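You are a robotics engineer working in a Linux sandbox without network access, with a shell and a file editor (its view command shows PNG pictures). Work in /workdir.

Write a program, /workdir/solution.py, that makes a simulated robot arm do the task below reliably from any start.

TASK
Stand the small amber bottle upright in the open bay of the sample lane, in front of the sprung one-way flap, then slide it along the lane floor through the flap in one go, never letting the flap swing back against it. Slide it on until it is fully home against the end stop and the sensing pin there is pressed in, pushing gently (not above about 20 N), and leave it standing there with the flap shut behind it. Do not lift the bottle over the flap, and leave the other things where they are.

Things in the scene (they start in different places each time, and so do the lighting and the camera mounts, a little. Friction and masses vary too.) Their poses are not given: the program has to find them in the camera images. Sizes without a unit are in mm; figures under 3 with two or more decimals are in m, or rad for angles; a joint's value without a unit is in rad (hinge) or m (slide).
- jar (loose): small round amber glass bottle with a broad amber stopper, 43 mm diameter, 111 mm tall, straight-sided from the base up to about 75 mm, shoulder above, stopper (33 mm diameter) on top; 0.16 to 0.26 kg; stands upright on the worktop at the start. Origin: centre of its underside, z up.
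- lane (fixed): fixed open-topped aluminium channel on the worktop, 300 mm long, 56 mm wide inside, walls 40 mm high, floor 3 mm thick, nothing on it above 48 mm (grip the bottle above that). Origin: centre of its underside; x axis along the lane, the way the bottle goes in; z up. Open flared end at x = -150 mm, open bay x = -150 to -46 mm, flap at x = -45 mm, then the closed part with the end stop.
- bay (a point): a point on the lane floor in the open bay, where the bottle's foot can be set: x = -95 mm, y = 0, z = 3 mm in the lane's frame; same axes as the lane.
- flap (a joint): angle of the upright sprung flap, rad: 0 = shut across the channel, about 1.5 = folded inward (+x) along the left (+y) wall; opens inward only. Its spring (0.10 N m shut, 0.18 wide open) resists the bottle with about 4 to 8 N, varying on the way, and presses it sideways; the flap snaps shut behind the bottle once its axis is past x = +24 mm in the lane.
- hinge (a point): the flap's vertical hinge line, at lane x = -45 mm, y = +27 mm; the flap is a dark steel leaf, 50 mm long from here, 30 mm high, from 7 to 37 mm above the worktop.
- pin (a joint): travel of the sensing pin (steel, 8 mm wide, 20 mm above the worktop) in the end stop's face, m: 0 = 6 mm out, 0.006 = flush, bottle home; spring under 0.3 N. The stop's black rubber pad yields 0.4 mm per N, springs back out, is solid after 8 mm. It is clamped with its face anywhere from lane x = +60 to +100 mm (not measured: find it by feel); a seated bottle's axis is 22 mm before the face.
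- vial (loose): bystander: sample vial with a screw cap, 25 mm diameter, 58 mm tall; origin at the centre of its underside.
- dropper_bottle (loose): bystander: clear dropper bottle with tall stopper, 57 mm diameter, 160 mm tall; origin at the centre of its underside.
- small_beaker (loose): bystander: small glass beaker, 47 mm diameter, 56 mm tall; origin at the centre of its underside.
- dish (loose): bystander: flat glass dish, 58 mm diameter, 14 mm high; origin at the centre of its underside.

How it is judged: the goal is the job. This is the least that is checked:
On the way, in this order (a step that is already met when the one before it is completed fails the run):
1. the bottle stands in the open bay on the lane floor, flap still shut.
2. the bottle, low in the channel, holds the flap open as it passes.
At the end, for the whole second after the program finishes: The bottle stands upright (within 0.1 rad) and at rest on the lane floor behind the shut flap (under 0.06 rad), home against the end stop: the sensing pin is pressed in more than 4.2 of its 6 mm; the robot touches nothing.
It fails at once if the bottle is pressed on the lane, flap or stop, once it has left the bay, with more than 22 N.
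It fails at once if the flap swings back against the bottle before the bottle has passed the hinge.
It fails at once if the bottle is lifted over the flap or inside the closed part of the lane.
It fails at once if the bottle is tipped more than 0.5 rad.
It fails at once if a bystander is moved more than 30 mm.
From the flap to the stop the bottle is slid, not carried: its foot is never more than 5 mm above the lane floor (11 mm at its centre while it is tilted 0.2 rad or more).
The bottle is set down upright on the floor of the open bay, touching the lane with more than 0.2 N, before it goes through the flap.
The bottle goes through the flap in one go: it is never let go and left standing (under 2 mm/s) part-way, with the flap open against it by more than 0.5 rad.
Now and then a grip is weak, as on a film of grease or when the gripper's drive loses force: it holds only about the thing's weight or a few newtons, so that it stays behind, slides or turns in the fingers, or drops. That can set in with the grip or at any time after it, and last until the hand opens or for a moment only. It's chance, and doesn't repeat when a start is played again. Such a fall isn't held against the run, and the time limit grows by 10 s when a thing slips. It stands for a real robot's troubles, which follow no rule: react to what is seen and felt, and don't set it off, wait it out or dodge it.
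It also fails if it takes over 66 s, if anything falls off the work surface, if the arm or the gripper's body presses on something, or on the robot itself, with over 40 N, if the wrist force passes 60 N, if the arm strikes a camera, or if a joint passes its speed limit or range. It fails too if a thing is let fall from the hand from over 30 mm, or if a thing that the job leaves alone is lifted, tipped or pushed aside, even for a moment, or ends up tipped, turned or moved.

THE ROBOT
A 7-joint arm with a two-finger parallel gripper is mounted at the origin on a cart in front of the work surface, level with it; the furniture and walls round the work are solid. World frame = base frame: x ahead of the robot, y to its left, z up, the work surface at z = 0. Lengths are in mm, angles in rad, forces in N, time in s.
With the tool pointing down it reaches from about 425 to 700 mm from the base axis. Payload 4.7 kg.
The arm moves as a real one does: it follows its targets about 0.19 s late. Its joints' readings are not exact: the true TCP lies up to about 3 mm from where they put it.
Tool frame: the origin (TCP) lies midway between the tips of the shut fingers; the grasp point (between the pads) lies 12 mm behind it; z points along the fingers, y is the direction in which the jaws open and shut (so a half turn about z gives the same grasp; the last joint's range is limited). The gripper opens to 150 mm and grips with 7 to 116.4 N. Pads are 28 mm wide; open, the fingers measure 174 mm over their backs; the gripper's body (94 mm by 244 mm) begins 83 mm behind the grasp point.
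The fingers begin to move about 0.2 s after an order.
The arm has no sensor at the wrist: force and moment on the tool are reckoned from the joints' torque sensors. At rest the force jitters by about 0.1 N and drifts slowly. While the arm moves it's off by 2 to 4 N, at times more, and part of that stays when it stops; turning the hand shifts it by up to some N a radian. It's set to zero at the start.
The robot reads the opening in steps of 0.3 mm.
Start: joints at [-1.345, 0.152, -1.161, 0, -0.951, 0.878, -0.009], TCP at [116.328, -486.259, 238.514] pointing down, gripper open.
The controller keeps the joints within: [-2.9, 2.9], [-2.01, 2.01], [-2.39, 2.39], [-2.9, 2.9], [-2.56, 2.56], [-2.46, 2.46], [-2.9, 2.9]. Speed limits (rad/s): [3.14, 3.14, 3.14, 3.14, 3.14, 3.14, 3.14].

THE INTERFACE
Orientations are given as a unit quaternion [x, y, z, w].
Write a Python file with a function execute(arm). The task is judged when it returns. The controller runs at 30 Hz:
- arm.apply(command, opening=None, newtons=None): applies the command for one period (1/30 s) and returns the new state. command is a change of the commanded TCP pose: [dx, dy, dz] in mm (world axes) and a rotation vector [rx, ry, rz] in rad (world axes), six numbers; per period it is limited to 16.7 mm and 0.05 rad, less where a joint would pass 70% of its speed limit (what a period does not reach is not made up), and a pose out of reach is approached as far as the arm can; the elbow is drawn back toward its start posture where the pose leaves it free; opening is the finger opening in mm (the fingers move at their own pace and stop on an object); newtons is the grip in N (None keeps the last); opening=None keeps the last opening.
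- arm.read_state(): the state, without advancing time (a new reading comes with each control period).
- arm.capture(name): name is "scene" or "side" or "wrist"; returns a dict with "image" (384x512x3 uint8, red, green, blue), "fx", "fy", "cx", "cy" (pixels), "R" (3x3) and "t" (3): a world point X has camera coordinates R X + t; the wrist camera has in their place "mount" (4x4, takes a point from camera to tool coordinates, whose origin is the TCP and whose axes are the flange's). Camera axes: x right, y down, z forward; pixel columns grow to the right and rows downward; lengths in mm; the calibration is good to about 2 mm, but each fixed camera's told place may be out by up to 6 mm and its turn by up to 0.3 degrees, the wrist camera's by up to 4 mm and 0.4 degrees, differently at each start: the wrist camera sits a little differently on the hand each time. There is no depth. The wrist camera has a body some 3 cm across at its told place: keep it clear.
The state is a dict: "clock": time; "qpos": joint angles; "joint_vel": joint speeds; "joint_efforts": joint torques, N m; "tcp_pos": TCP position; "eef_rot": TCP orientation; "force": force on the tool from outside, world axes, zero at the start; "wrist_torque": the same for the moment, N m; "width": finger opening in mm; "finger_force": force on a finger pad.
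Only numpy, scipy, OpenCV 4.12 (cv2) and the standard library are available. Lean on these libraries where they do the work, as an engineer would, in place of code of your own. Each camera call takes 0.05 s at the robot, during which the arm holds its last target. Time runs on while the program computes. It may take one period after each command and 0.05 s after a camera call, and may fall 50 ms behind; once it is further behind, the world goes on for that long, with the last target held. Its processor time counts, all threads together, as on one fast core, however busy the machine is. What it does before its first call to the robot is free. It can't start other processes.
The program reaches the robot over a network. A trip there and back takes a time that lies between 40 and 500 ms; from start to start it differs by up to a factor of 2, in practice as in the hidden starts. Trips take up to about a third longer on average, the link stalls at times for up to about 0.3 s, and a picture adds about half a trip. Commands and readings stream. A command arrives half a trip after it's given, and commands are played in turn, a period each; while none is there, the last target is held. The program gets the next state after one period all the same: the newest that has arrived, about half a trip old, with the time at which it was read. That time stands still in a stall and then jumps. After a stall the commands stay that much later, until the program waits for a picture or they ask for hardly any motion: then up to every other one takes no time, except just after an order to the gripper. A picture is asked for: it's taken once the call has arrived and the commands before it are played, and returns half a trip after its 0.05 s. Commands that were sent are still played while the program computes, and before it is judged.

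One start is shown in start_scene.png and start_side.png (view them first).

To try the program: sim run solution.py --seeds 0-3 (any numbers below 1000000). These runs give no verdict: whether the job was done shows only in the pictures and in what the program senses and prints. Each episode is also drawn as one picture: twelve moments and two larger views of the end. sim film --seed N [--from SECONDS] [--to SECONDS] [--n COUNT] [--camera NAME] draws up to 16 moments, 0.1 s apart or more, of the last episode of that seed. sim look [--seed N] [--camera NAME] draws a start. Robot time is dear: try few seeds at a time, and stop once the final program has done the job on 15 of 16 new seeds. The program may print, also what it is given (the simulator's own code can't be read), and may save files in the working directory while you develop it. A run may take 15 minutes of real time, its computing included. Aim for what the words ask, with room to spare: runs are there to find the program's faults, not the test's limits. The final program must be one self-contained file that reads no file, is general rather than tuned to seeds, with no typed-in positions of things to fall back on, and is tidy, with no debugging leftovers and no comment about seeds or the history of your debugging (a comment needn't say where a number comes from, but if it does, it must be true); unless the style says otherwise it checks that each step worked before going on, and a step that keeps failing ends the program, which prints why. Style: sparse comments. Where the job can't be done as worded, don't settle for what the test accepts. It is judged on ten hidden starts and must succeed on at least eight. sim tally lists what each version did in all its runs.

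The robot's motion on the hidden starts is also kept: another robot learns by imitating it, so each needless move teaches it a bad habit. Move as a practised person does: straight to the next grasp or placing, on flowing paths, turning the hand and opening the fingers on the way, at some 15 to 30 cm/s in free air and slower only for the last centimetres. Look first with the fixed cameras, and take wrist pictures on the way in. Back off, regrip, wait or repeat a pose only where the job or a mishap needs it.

View /workdir/start_scene.png

View /workdir/start_side.png

```bash
cd /workdir; ls -la; sim --help; sim run --help; sim look --help; sim film --help; nproc; python3 -c "import cv2,scipy,numpy;print(cv2.__version__,scipy.__version__,numpy.__version__)"
```

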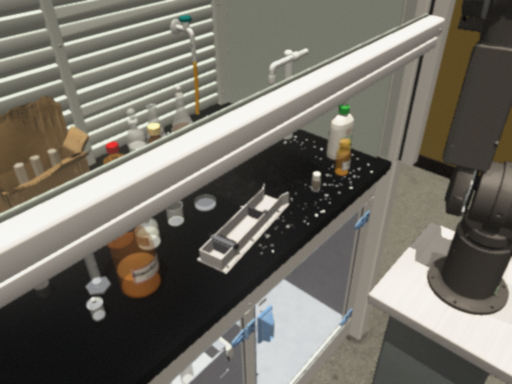

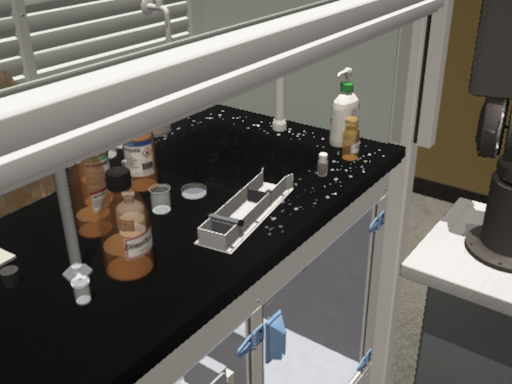

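```text
total 544
drwxr-xr-x  3 agent agent   4096 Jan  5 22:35 .
drwxr-xr-x 23 root  root    4096 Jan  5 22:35 ..
drwxr-xr-x  2 agent agent   4096 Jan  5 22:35 pics
-rw-r--r--  1 agent agent 302929 Jan  1  1970 start_scene.png
-rw-r--r--  1 agent agent 238467 Jan  1  1970 start_side.png
usage: sim [-h] {run,look,film,tally} ...

positional arguments:
  {run,look,film,tally}

options:
  -h, --help            show this help message and exit
usage: sim run [-h] [--seeds SEEDS] [--film] program

positional arguments:
  program

options:
  -h, --help     show this help message and exit
  --seeds SEEDS
  --film
usage: sim look [-h] [--seed SEED] [--camera CAMERA]

options:
  -h, --help       show this help message and exit
  --seed SEED
  --camera CAMERA
usage: sim film [-h] [--seed SEED] [--from START] [--to STOP] [--n N]
                [--camera CAMERA]

options:
  -h, --help       show this help message and exit
  --seed SEED
  --from START
  --to STOP
  --n N
  --camera CAMERA
4
4.12.0 1.16.1 2.3.5
```

```bash
cd /workdir; for s in 0 1 2; do sim look --seed $s; done; sim look --seed 0 --camera wrist; ls pics
cat > probe.py <<'E'
import numpy as np, pickle, time, os
def execute(arm):
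    d={n:arm.capture(n) for n in("scene","side","wrist")}
    d['s']=arm.read_state()
    np.set_printoptions(precision=4,suppress=True)
    for n in("scene","side","wrist"):
        print(n,{k:v for k,v in d[n].items() if k!='image'})
    print(d['s'])
    os.makedirs('data',exist_ok=True)
    pickle.dump(d,open('data/p%d.pkl'%int(abs(d['scene']['t'][0])*1000),'wb'))
    for i in range(5): print(arm.apply([0]*6)['clock'])
E
sim run probe.py --seeds 0; ls data pics
```

```text
picture: /workdir/pics/look_1.png
picture: /workdir/pics/look_2.png
picture: /workdir/pics/look_3.png
picture: /workdir/pics/look_4.png
look_1.png
look_2.png
look_3.png
look_4.png
seed 0: ran (2.02 s)
  peaks (forces smoothed over 0.04 s; joint_speed as a share of its limit): {'wrist_N': 4.05, 'joint_speed': 0.01}
  printed:
    scene {'fx': 434.6068111195684, 'fy': 434.6068111195684, 'cx': 257.0980624863569, 'cy': 191.83083013685527, 'R': array([[-0.7748, -0.6318, -0.022 ],
           [-0.3482,  0.4556, -0.8192],
           [ 0.5276, -0.6271, -0.573 ]]), 't': array([445.3238, 184.9057, 939.3072])}
    side {'fx': 576.6274153923314, 'fy': 576.6274153923314, 'cx': 250.92896121461501, 'cy': 178.06112719713246, 'R': array([[-0.7996, -0.6004, -0.0147],
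           [-0.2448,  0.3482, -0.9049],
           [ 0.5484, -0.7199, -0.4254]]), 't': array([ 468.3536,  146.5745, 1111.4288])}
    wrist {'fx': 419.5320679712781, 'fy': 419.5320679712781, 'cx': 253.81914119966942, 'cy': 193.7795484478464, 'mount': array([[  -0.0003,    0.9675,    0.2528,  -81.6564],
           [  -1.    ,   -0.    ,   -0.001 ,   -1.0072],
           [  -0.0009,   -0.2528,    0.9675, -202.2702],
           [   0.    ,    0.    ,    0.    ,    1.    ]])}
    {'clock': 0.475, 'qpos': array([-1.3459,  0.1585, -1.1709,  0.0045, -0.9561,  0.8737, -0.0093]), 'joint_vel': array([ 0.0011, -0.0183,  0.0252, -0.0008,  0.0051, -0.001 , -0.0005]), 'joint_efforts': array([  0.4366, -29.3734,  23.0384,  -0.6064,   2.3625,   0.4794,
             0.0694]), 'tcp_pos': array([ 116.9894, -481.8507,  230.0997]), 'eef_rot': array([ 0.6192,  0.7852,  0.0072, -0.0055]), 'force': array([-0.5037, -2.29  ,  0.3818]), 'wrist_torque': array([-0.3363,  0.0321,  0.0834]), 'finger_force': 0.0, 'width': 149.961}
    0.5083
    0.5417
    0.5667
    0.6083
    0.6333
seed 0 drawn, picture: /workdir/pics/film_1_0.png
1 run
data:
p445323.pkl

pics:
film_1_0.png
look_1.png
look_2.png
look_3.png
look_4.png
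```

View /workdir/pics/look_1.png

View /workdir/pics/look_2.png

View /workdir/pics/look_3.png

View /workdir/pics/look_4.png

View /workdir/pics/film_1_0.png

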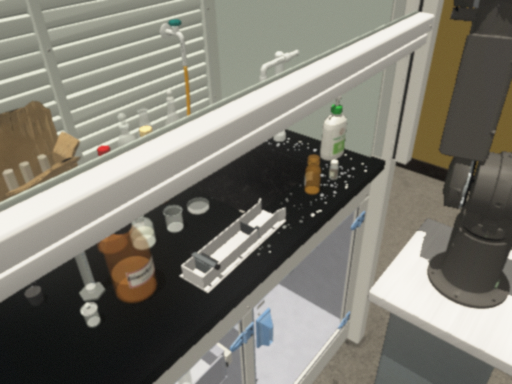

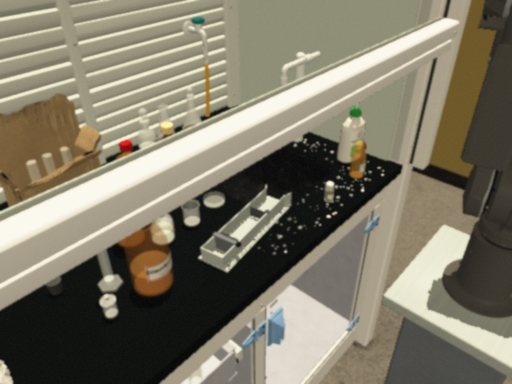

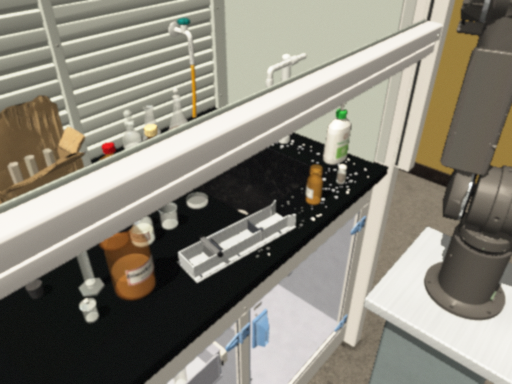

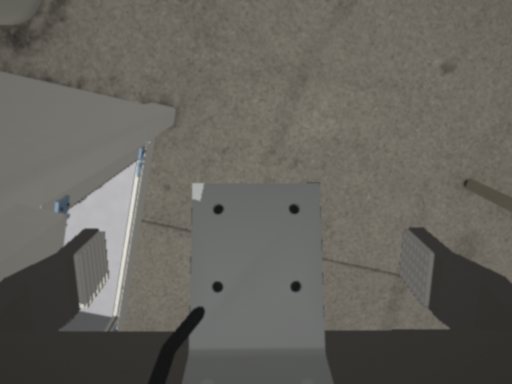

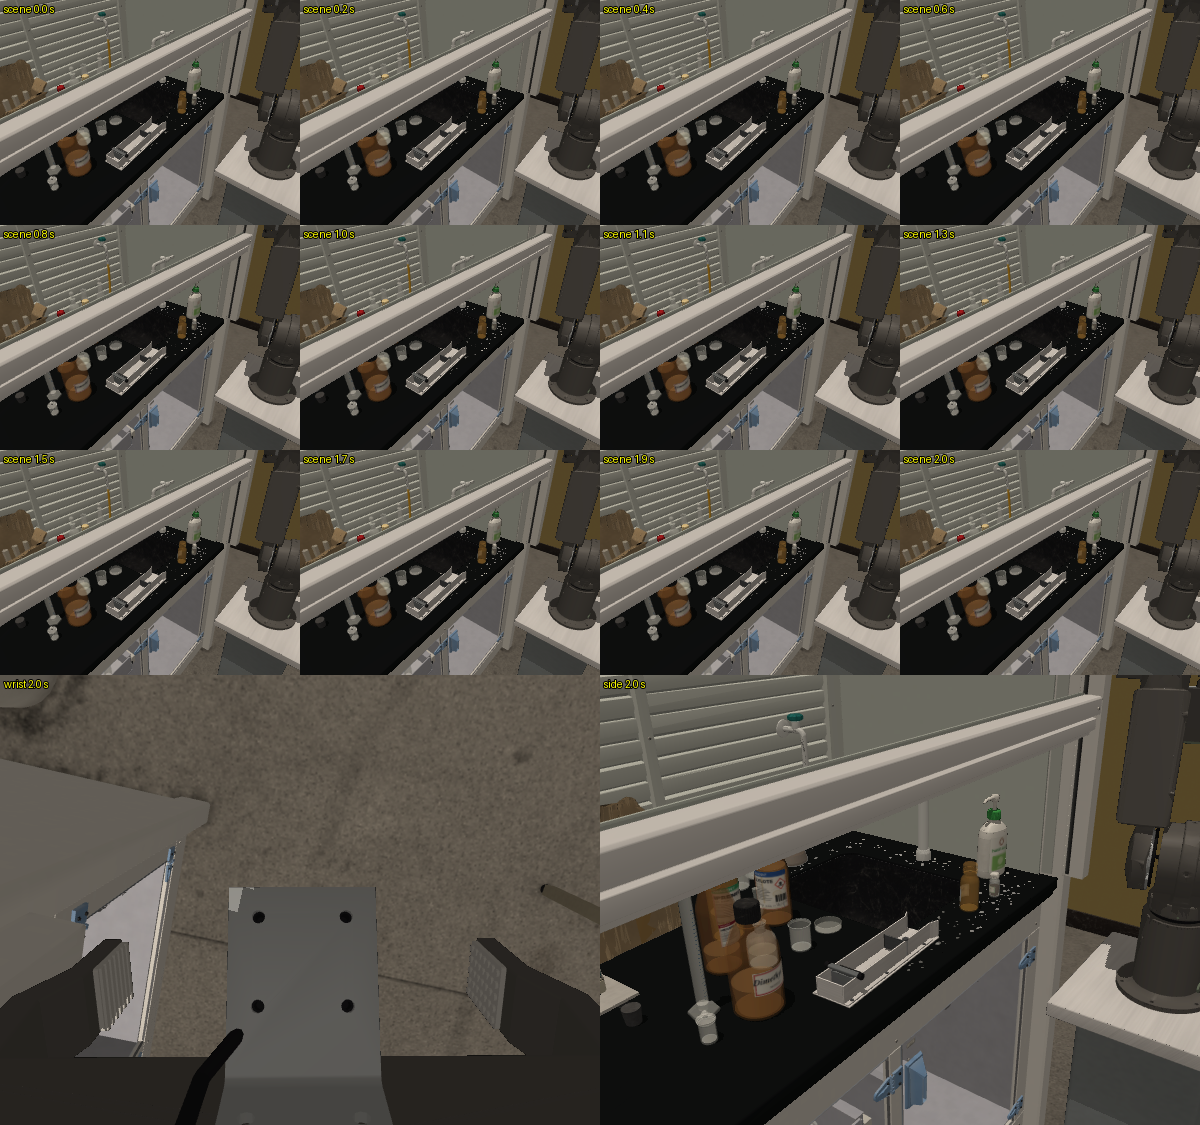

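```bash
cd /workdir; cat > probe.py <<'E'
import numpy as np, pickle, time, os
def execute(arm):
    d={n:arm.capture(n) for n in("scene","side")}
    d['s']=arm.read_state()
    pickle.dump(d,open('data/last.pkl','wb'))
    print(d['s']['clock'],d['s']['tcp_pos'])
E
mv data/p445323.pkl data/s0.pkl
for s in 1 2 3 4 5 6 7 8 9 10 11; do sim run probe.py --seeds $s | sed -n '1p;4p'; mv data/last.pkl data/s$s.pkl; done
cat > v.py <<'E'
import pickle,cv2,numpy as np
d=pickle.load(open('data/s0.pkl','rb'))
for n in('scene','side'):
    c=d[n];print(-c['R'].T@c['t'])
    cv2.imwrite(f'pics/big_{n}.png',cv2.resize(c['image'][...,::-1],None,fx=3,fy=3,interpolation=cv2.INTER_CUBIC))
for n in('scene','side'):
    ims=[cv2.resize(pickle.load(open(f'data/s{s}.pkl','rb'))[n]['image'][80:310,130:430,::-1],None,fx=1.6,fy=1.6,interpolation=cv2.INTER_CUBIC) for s in range(12)]
    cv2.imwrite(f'pics/all_{n}.png',np.vstack([np.hstack(ims[i:i+4]) for i in(0,4,8)]))
E
python3 v.py
```

View /workdir/pics/big_scene.png

View /workdir/pics/big_side.png

View /workdir/pics/all_scene.png

View /workdir/pics/all_side.png

```text
seed 1: ran (1.67 s)
    0.325 [ 116.97203347 -481.77428672  230.10238459]
seed 2: ran (1.56 s)
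    0.2333 [ 117.0289     -482.05538271  230.84571768]
seed 3: ran (1.67 s)
    0.3333 [ 117.00105801 -481.8831609   230.32136824]
seed 4: ran (1.62 s)
    0.2833 [ 116.98419385 -481.77188567  229.6942388 ]
seed 5: ran (1.66 s)
    0.3167 [ 116.94839068 -481.70235258  229.91286784]
seed 6: ran (1.67 s)
    0.325 [ 116.97924313 -481.78185207  230.11775868]
seed 7: ran (1.64 s)
    0.3 [ 116.94888727 -481.66991677  229.66191956]
seed 8: ran (1.67 s)
    0.3333 [ 116.99748352 -481.88229529  230.32234389]
seed 9: ran (1.64 s)
    0.3 [ 116.95477756 -481.67873814  229.66312102]
seed 10: ran (1.57 s)
    0.25 [ 117.02125874 -482.02621405  230.43669013]
seed 11: ran (1.57 s)
    0.2417 [ 117.02233951 -482.06254967  230.65084624]
[-86.15381055 786.12207994 699.56494261]
[-199.12655717 1030.3077392   612.31340453]
```

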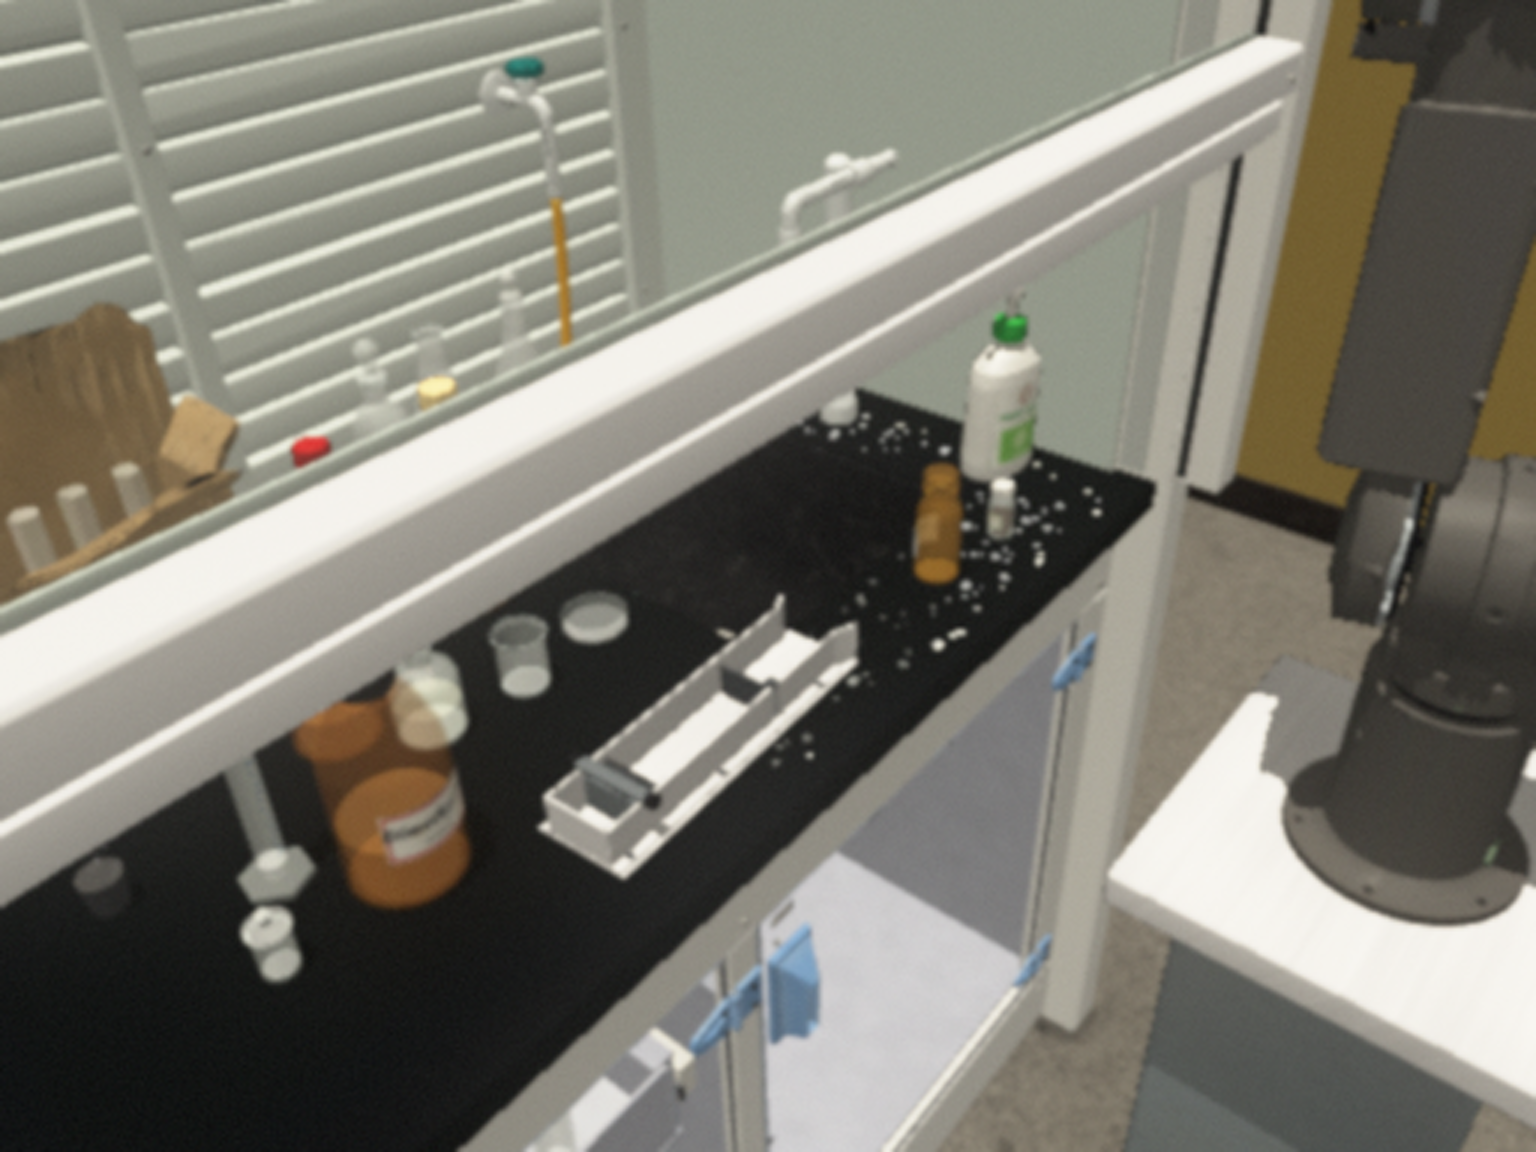

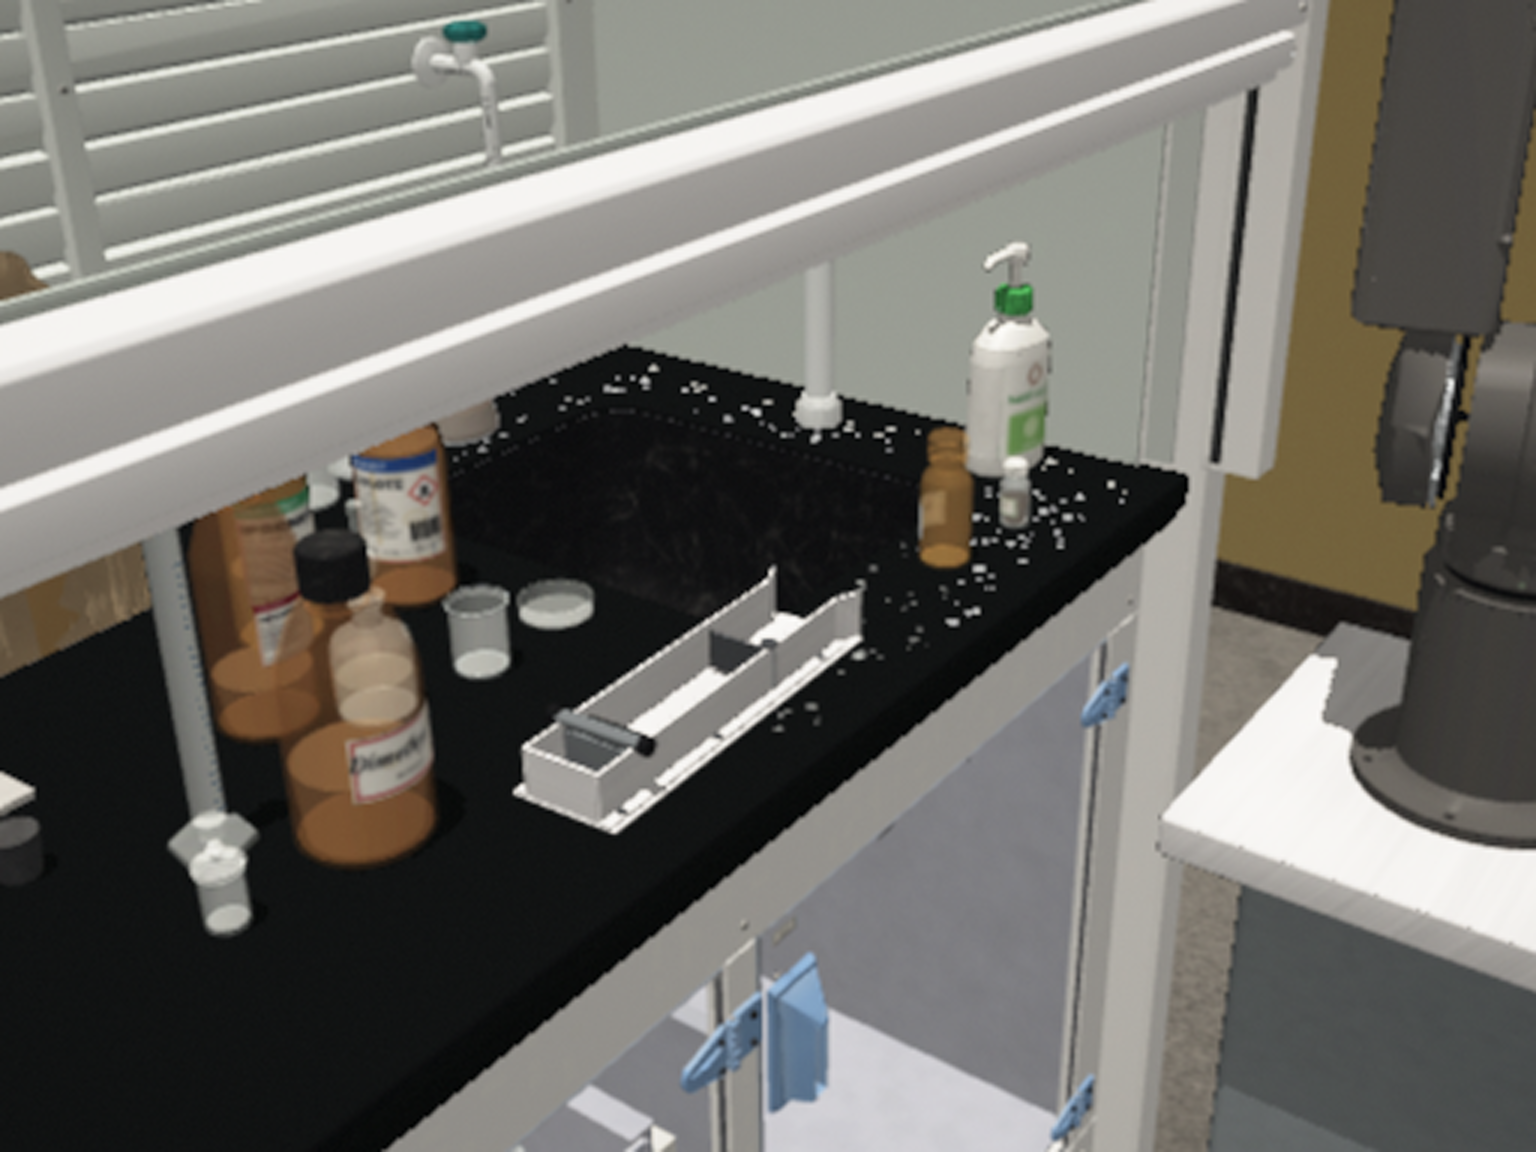

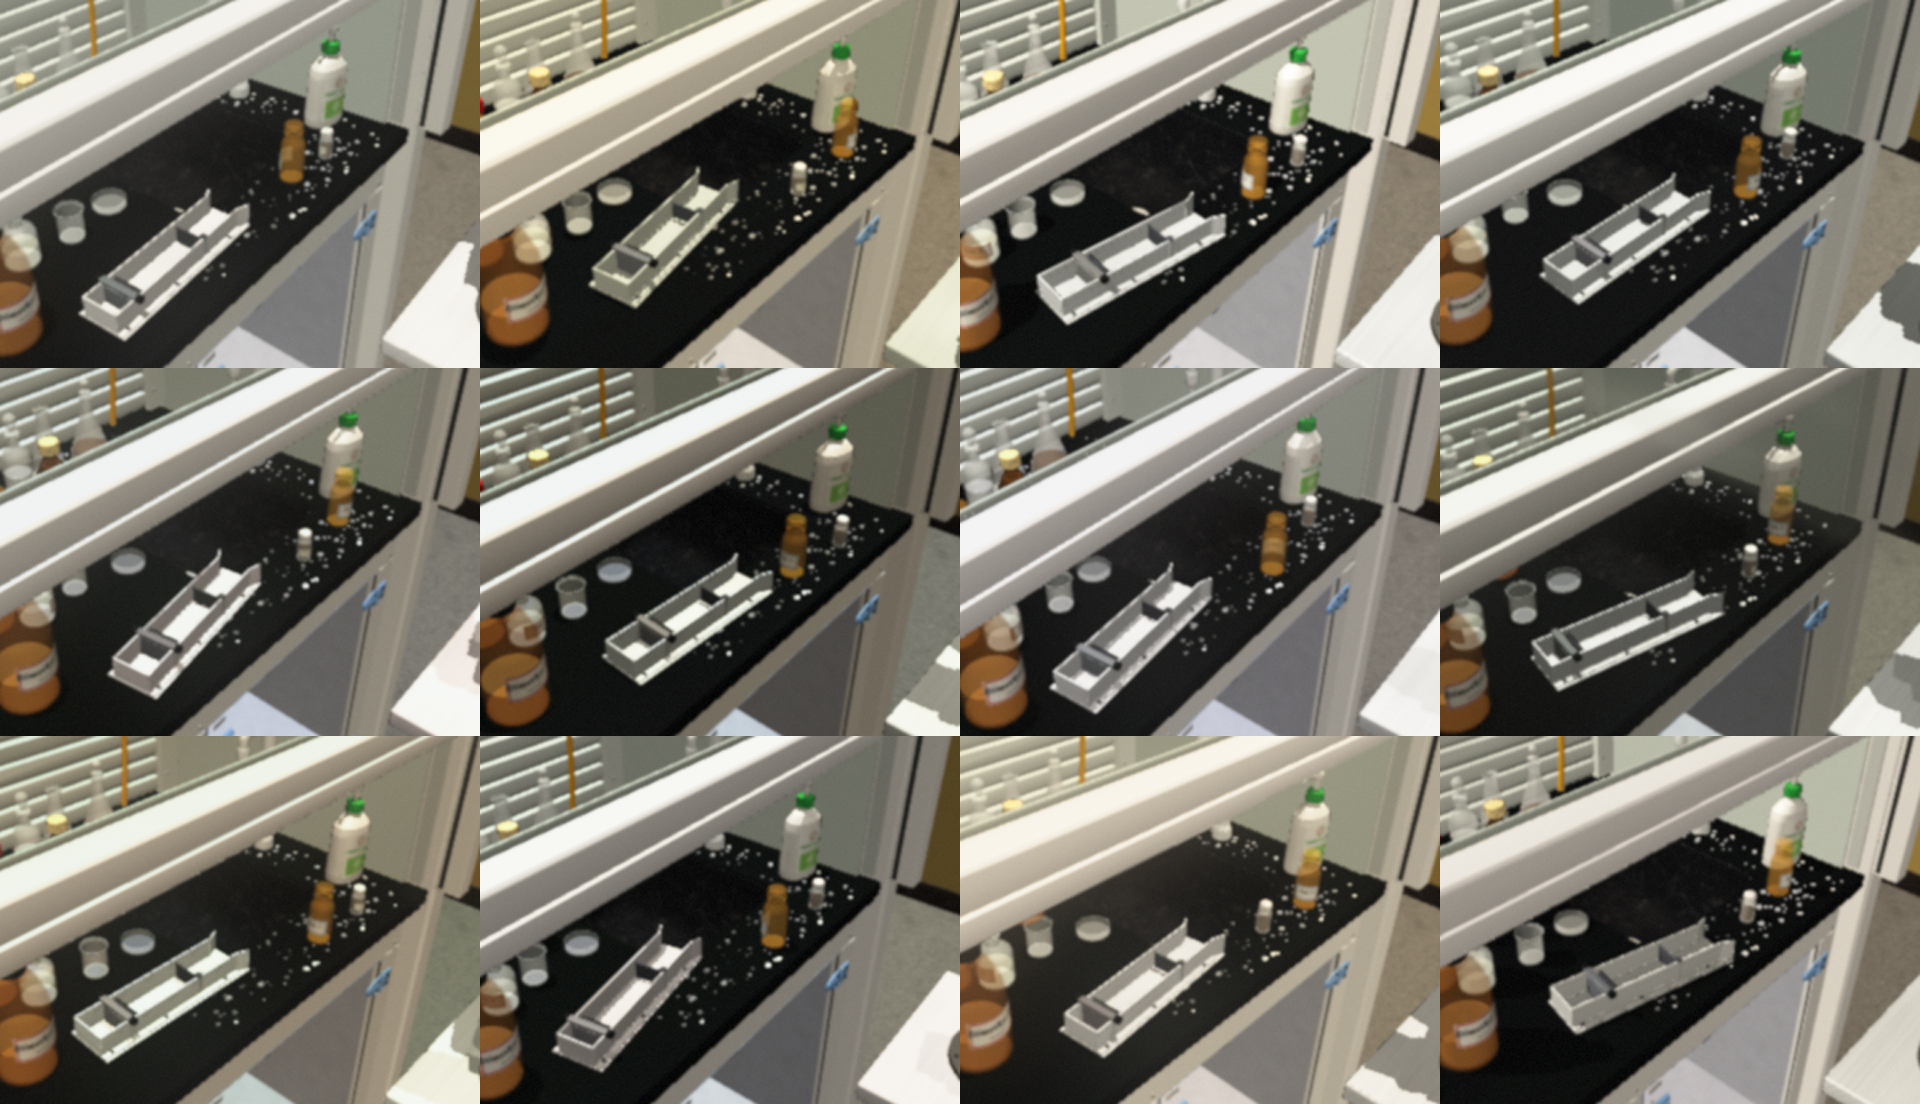

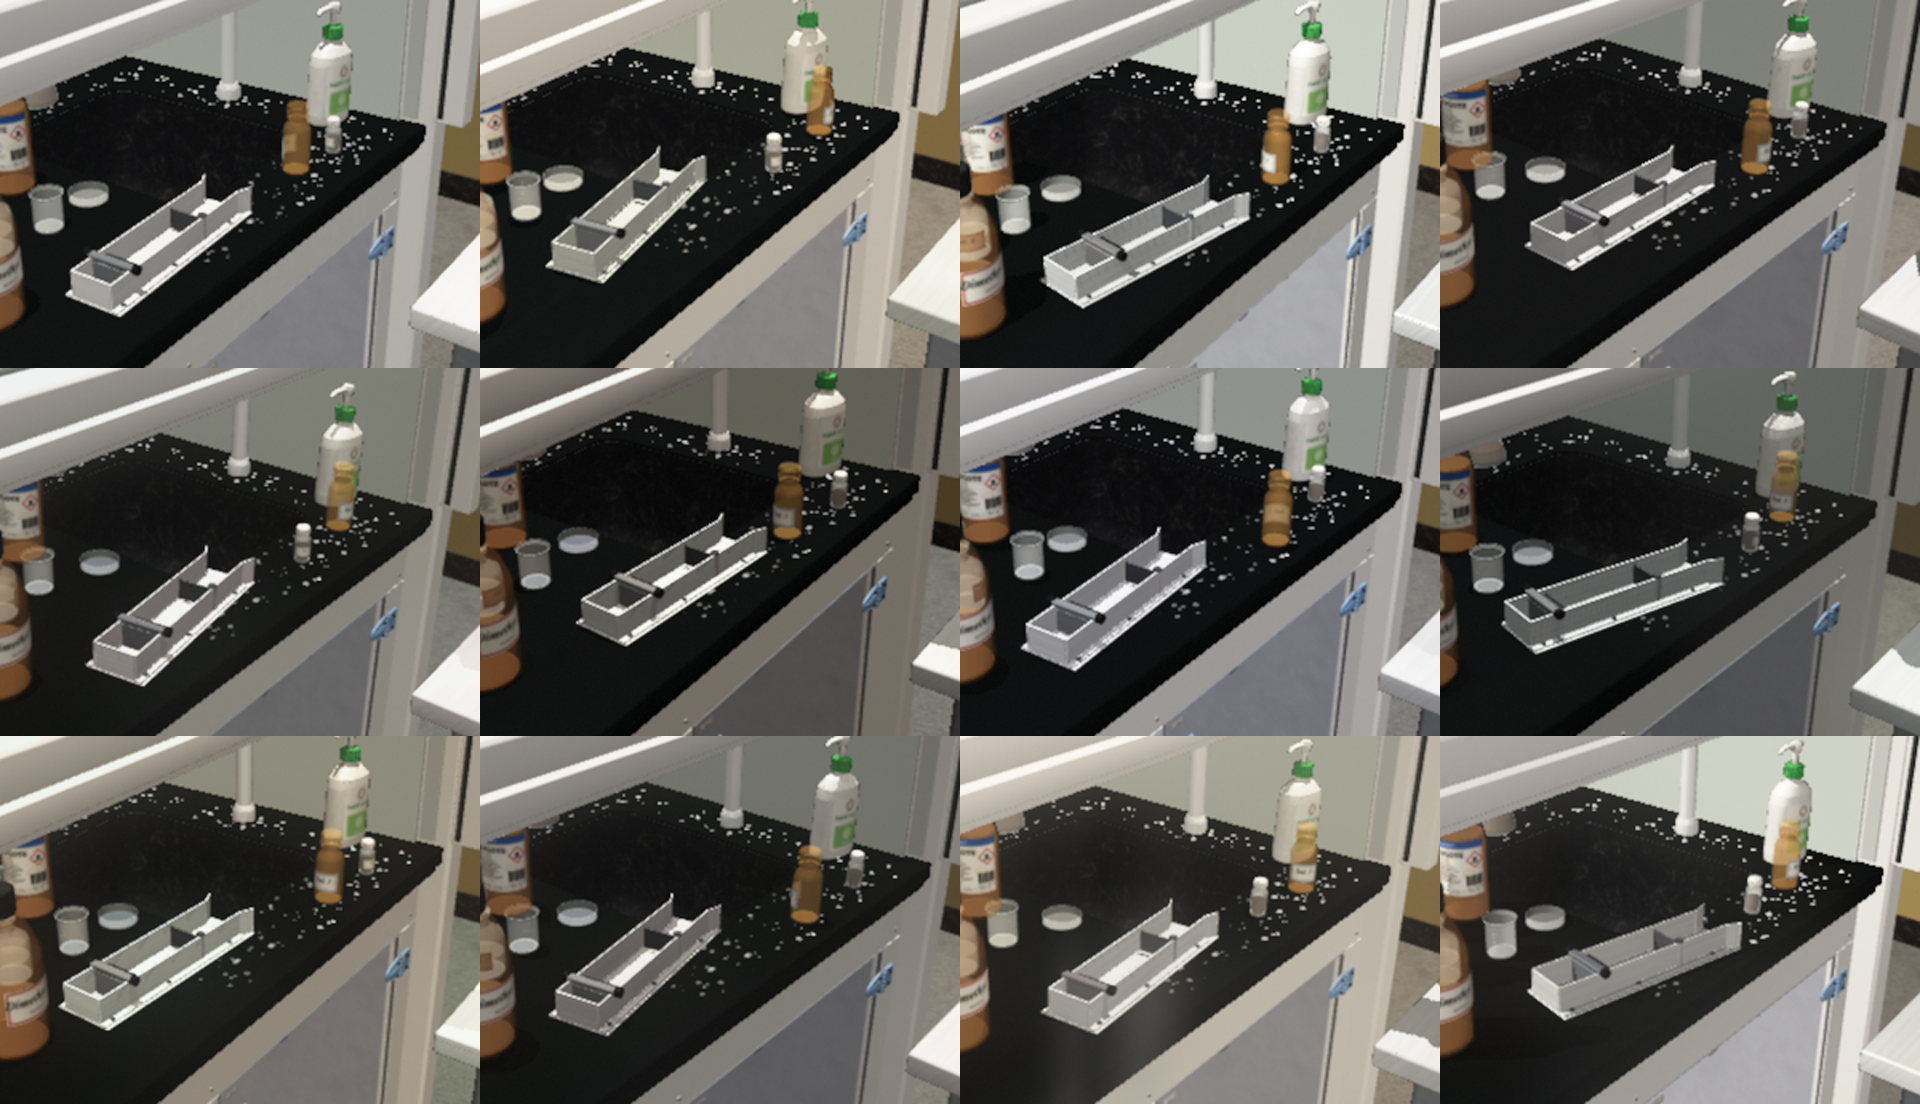

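```bash
cd /workdir; cat > g.py <<'E'
import pickle,cv2,numpy as np
np.set_printoptions(precision=1,suppress=True,linewidth=200)
def L(s): return pickle.load(open(f'data/s{s}.pkl','rb'))
def ray(c,u,v):
    d=c['R'].T@np.array([(u-c['cx'])/c['fx'],(v-c['cy'])/c['fy'],1]);return -c['R'].T@c['t'],d/np.linalg.norm(d)
def pl(c,u,v,z=0,ax=2):
    o,d=ray(c,u,v);return o+d*(z-o[ax])/d[ax]
def tri(rs):
    A=sum(np.eye(3)-np.outer(d,d) for o,d in rs);b=sum((np.eye(3)-np.outer(d,d))@o for o,d in rs);return np.linalg.solve(A,b)
def proj(c,X):
    Y=np.asarray(X,float)@c['R'].T+c['t'];return np.stack([c['fx']*Y[...,0]/Y[...,2]+c['cx'],c['fy']*Y[...,1]/Y[...,2]+c['cy']],-1)
if __name__=='__main__':
    d=L(0);a,b=d['scene'],d['side']
    f=lambda p:((p[0]+.5)/3-.5,(p[1]+.5)/3-.5)
    for n,p,q in[('corner',(1155,488),(1187,478)),('back',(858,388),(628,346)),('jar',(936,568),(944,554)),('vial',(1000,530),(1014,520)),('soap',(996,460),(1005,460)),('soaptop',(1015,295),(1018,247)),('lane1',(623,877),(615,831)),('lane2',(540,827),(516,792)),('screw',(1291,80),(1302,6)),('handle',(1280,105),(1292,38)),('postbot',(1222,492),(1260,476)),('cart',(1112,876),(1163,820)),('big',(408,865),(363,825)),('tap',(838,412),(818,415)),('dish',(594,622),(555,610)),('beaker',(525,682),(481,663)),('sashlow',(1240,155),(1253,90))]:
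        print(n,tri([ray(a,*f(p)),ray(b,*f(q))]),pl(a,*f(p)),pl(b,*f(q)))
    print('edge',pl(a,*f((600,985))),pl(b,*f((320,1135))))
    for x in (380,400,420,440,460):
        print(x,[pl(a,*f(p),x,0) for p in[(0,905),(1240,155)]],[pl(b,*f(p),x,0) for p in[(0,592),(1253,90)]])
    # top view
    ims=[]
    for s in range(12):
        c=L(s)['scene'];Y,X=np.meshgrid(np.arange(400,-600,-1.6),np.arange(850,350,-1.6))
        uv=proj(c,np.stack([X,Y,0*X],-1)).astype('f4');im=cv2.remap(c['image'][...,::-1].copy(),uv[...,0],uv[...,1],cv2.INTER_LINEAR)
        for x in range(400,850,100): cv2.line(im,(0,int((850-x)/1.6)),(700,int((850-x)/1.6)),(0,100,0))
        for y in range(-500,400,100): cv2.line(im,(int((400-y)/1.6),0),(int((400-y)/1.6),400),(0,100,0) if y else (0,0,200))
        ims.append(im)
    cv2.imwrite('pics/top.png',np.vstack([np.hstack(ims[i:i+3]) for i in(0,3,6,9)]))
E
python3 g.py
```

View /workdir/pics/top.png

```text
corner [ 362.7 -371.4  -21. ] [ 346.2 -340.1    0. ] [ 347.3 -322.3    0. ]
back [252.4 422.9 400.4] [ 722.3 -340.5    0. ] [ 992.7 -314.     0. ]
jar [ 469.1 -117.9  -28.4] [444.3 -83.8   0. ] [442.5 -66.    0. ]
vial [ 456.9 -217.5  -30.8] [ 430.8 -176.5    0. ] [ 428.6 -156.3    0. ]
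soap [ 542.1 -352.5  -40. ] [ 505.3 -292.     0. ] [ 499.5 -266.6    0. ]
soaptop [ 488.4 -260.   202. ] [ 715.3 -687.3    0. ] [ 833.7 -892.7    0. ]
lane1 [424.8 359.1 -22.2] [407.7 371.8   0. ] [404.4 382.8   0. ]
lane2 [512.4 359.7 -26.2] [490.4 375.    0. ] [483.7 387.3   0. ]
screw [ 301.5 -358.6  404.3] [  826.2 -1940.9     0. ] [ 1278.9 -3032.1     0. ]
handle [ 318.6 -392.6  373.7] [  776.3 -1758.      0. ] [ 1134.3 -2598.2     0. ]
postbot [ 295.2 -375.5   -3.4] [ 289.  -373.5    0. ] [ 296.6 -363.3    0. ]
cart [150.6 136.6 -27.9] [138.  159.5   0. ] [138.8 177.7   0. ]
big [557.5 450.1 -20.3] [537.6 459.1   0. ] [535.2 468.9   0. ]
tap [ 738.4 -317.2  -25.9] [ 705.1 -278.4    0. ] [ 704.3 -262.2    0. ]
dish [675.3 145.1 -32. ] [640.  172.8   0. ] [633.9 189.1   0. ]
beaker [654.2 249.  -26.2] [625.8 268.    0. ] [621.2 281.    0. ]
sashlow [ 335.7 -364.8  334.4] [  715.5 -1429.1     0. ] [  985.4 -2028.      0. ]
edge [354.6 447.    0. ] [353.7 656.8   0. ]
380 [array([380. , 714.5, 302.1]), array([ 380. , -502.1,  292.8])] [array([380. , 739.1, 319.9]), array([ 380. , -464.9,  313. ])]
400 [array([400. , 711.5, 285. ]), array([ 400. , -557.3,  275.3])] [array([400. , 729.1, 309.8]), array([ 400. , -516.5,  302.6])]
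420 [array([420. , 708.4, 268. ]), array([ 420. , -612.6,  257.8])] [array([420. , 719. , 299.7]), array([ 420. , -568.2,  292.3])]
440 [array([440. , 705.3, 250.9]), array([ 440. , -667.9,  240.4])] [array([440. , 708.9, 289.6]), array([ 440. , -619.8,  281.9])]
460 [array([460. , 702.2, 233.9]), array([ 460. , -723.1,  222.9])] [array([460. , 698.9, 279.5]), array([ 460. , -671.5,  271.6])]
```

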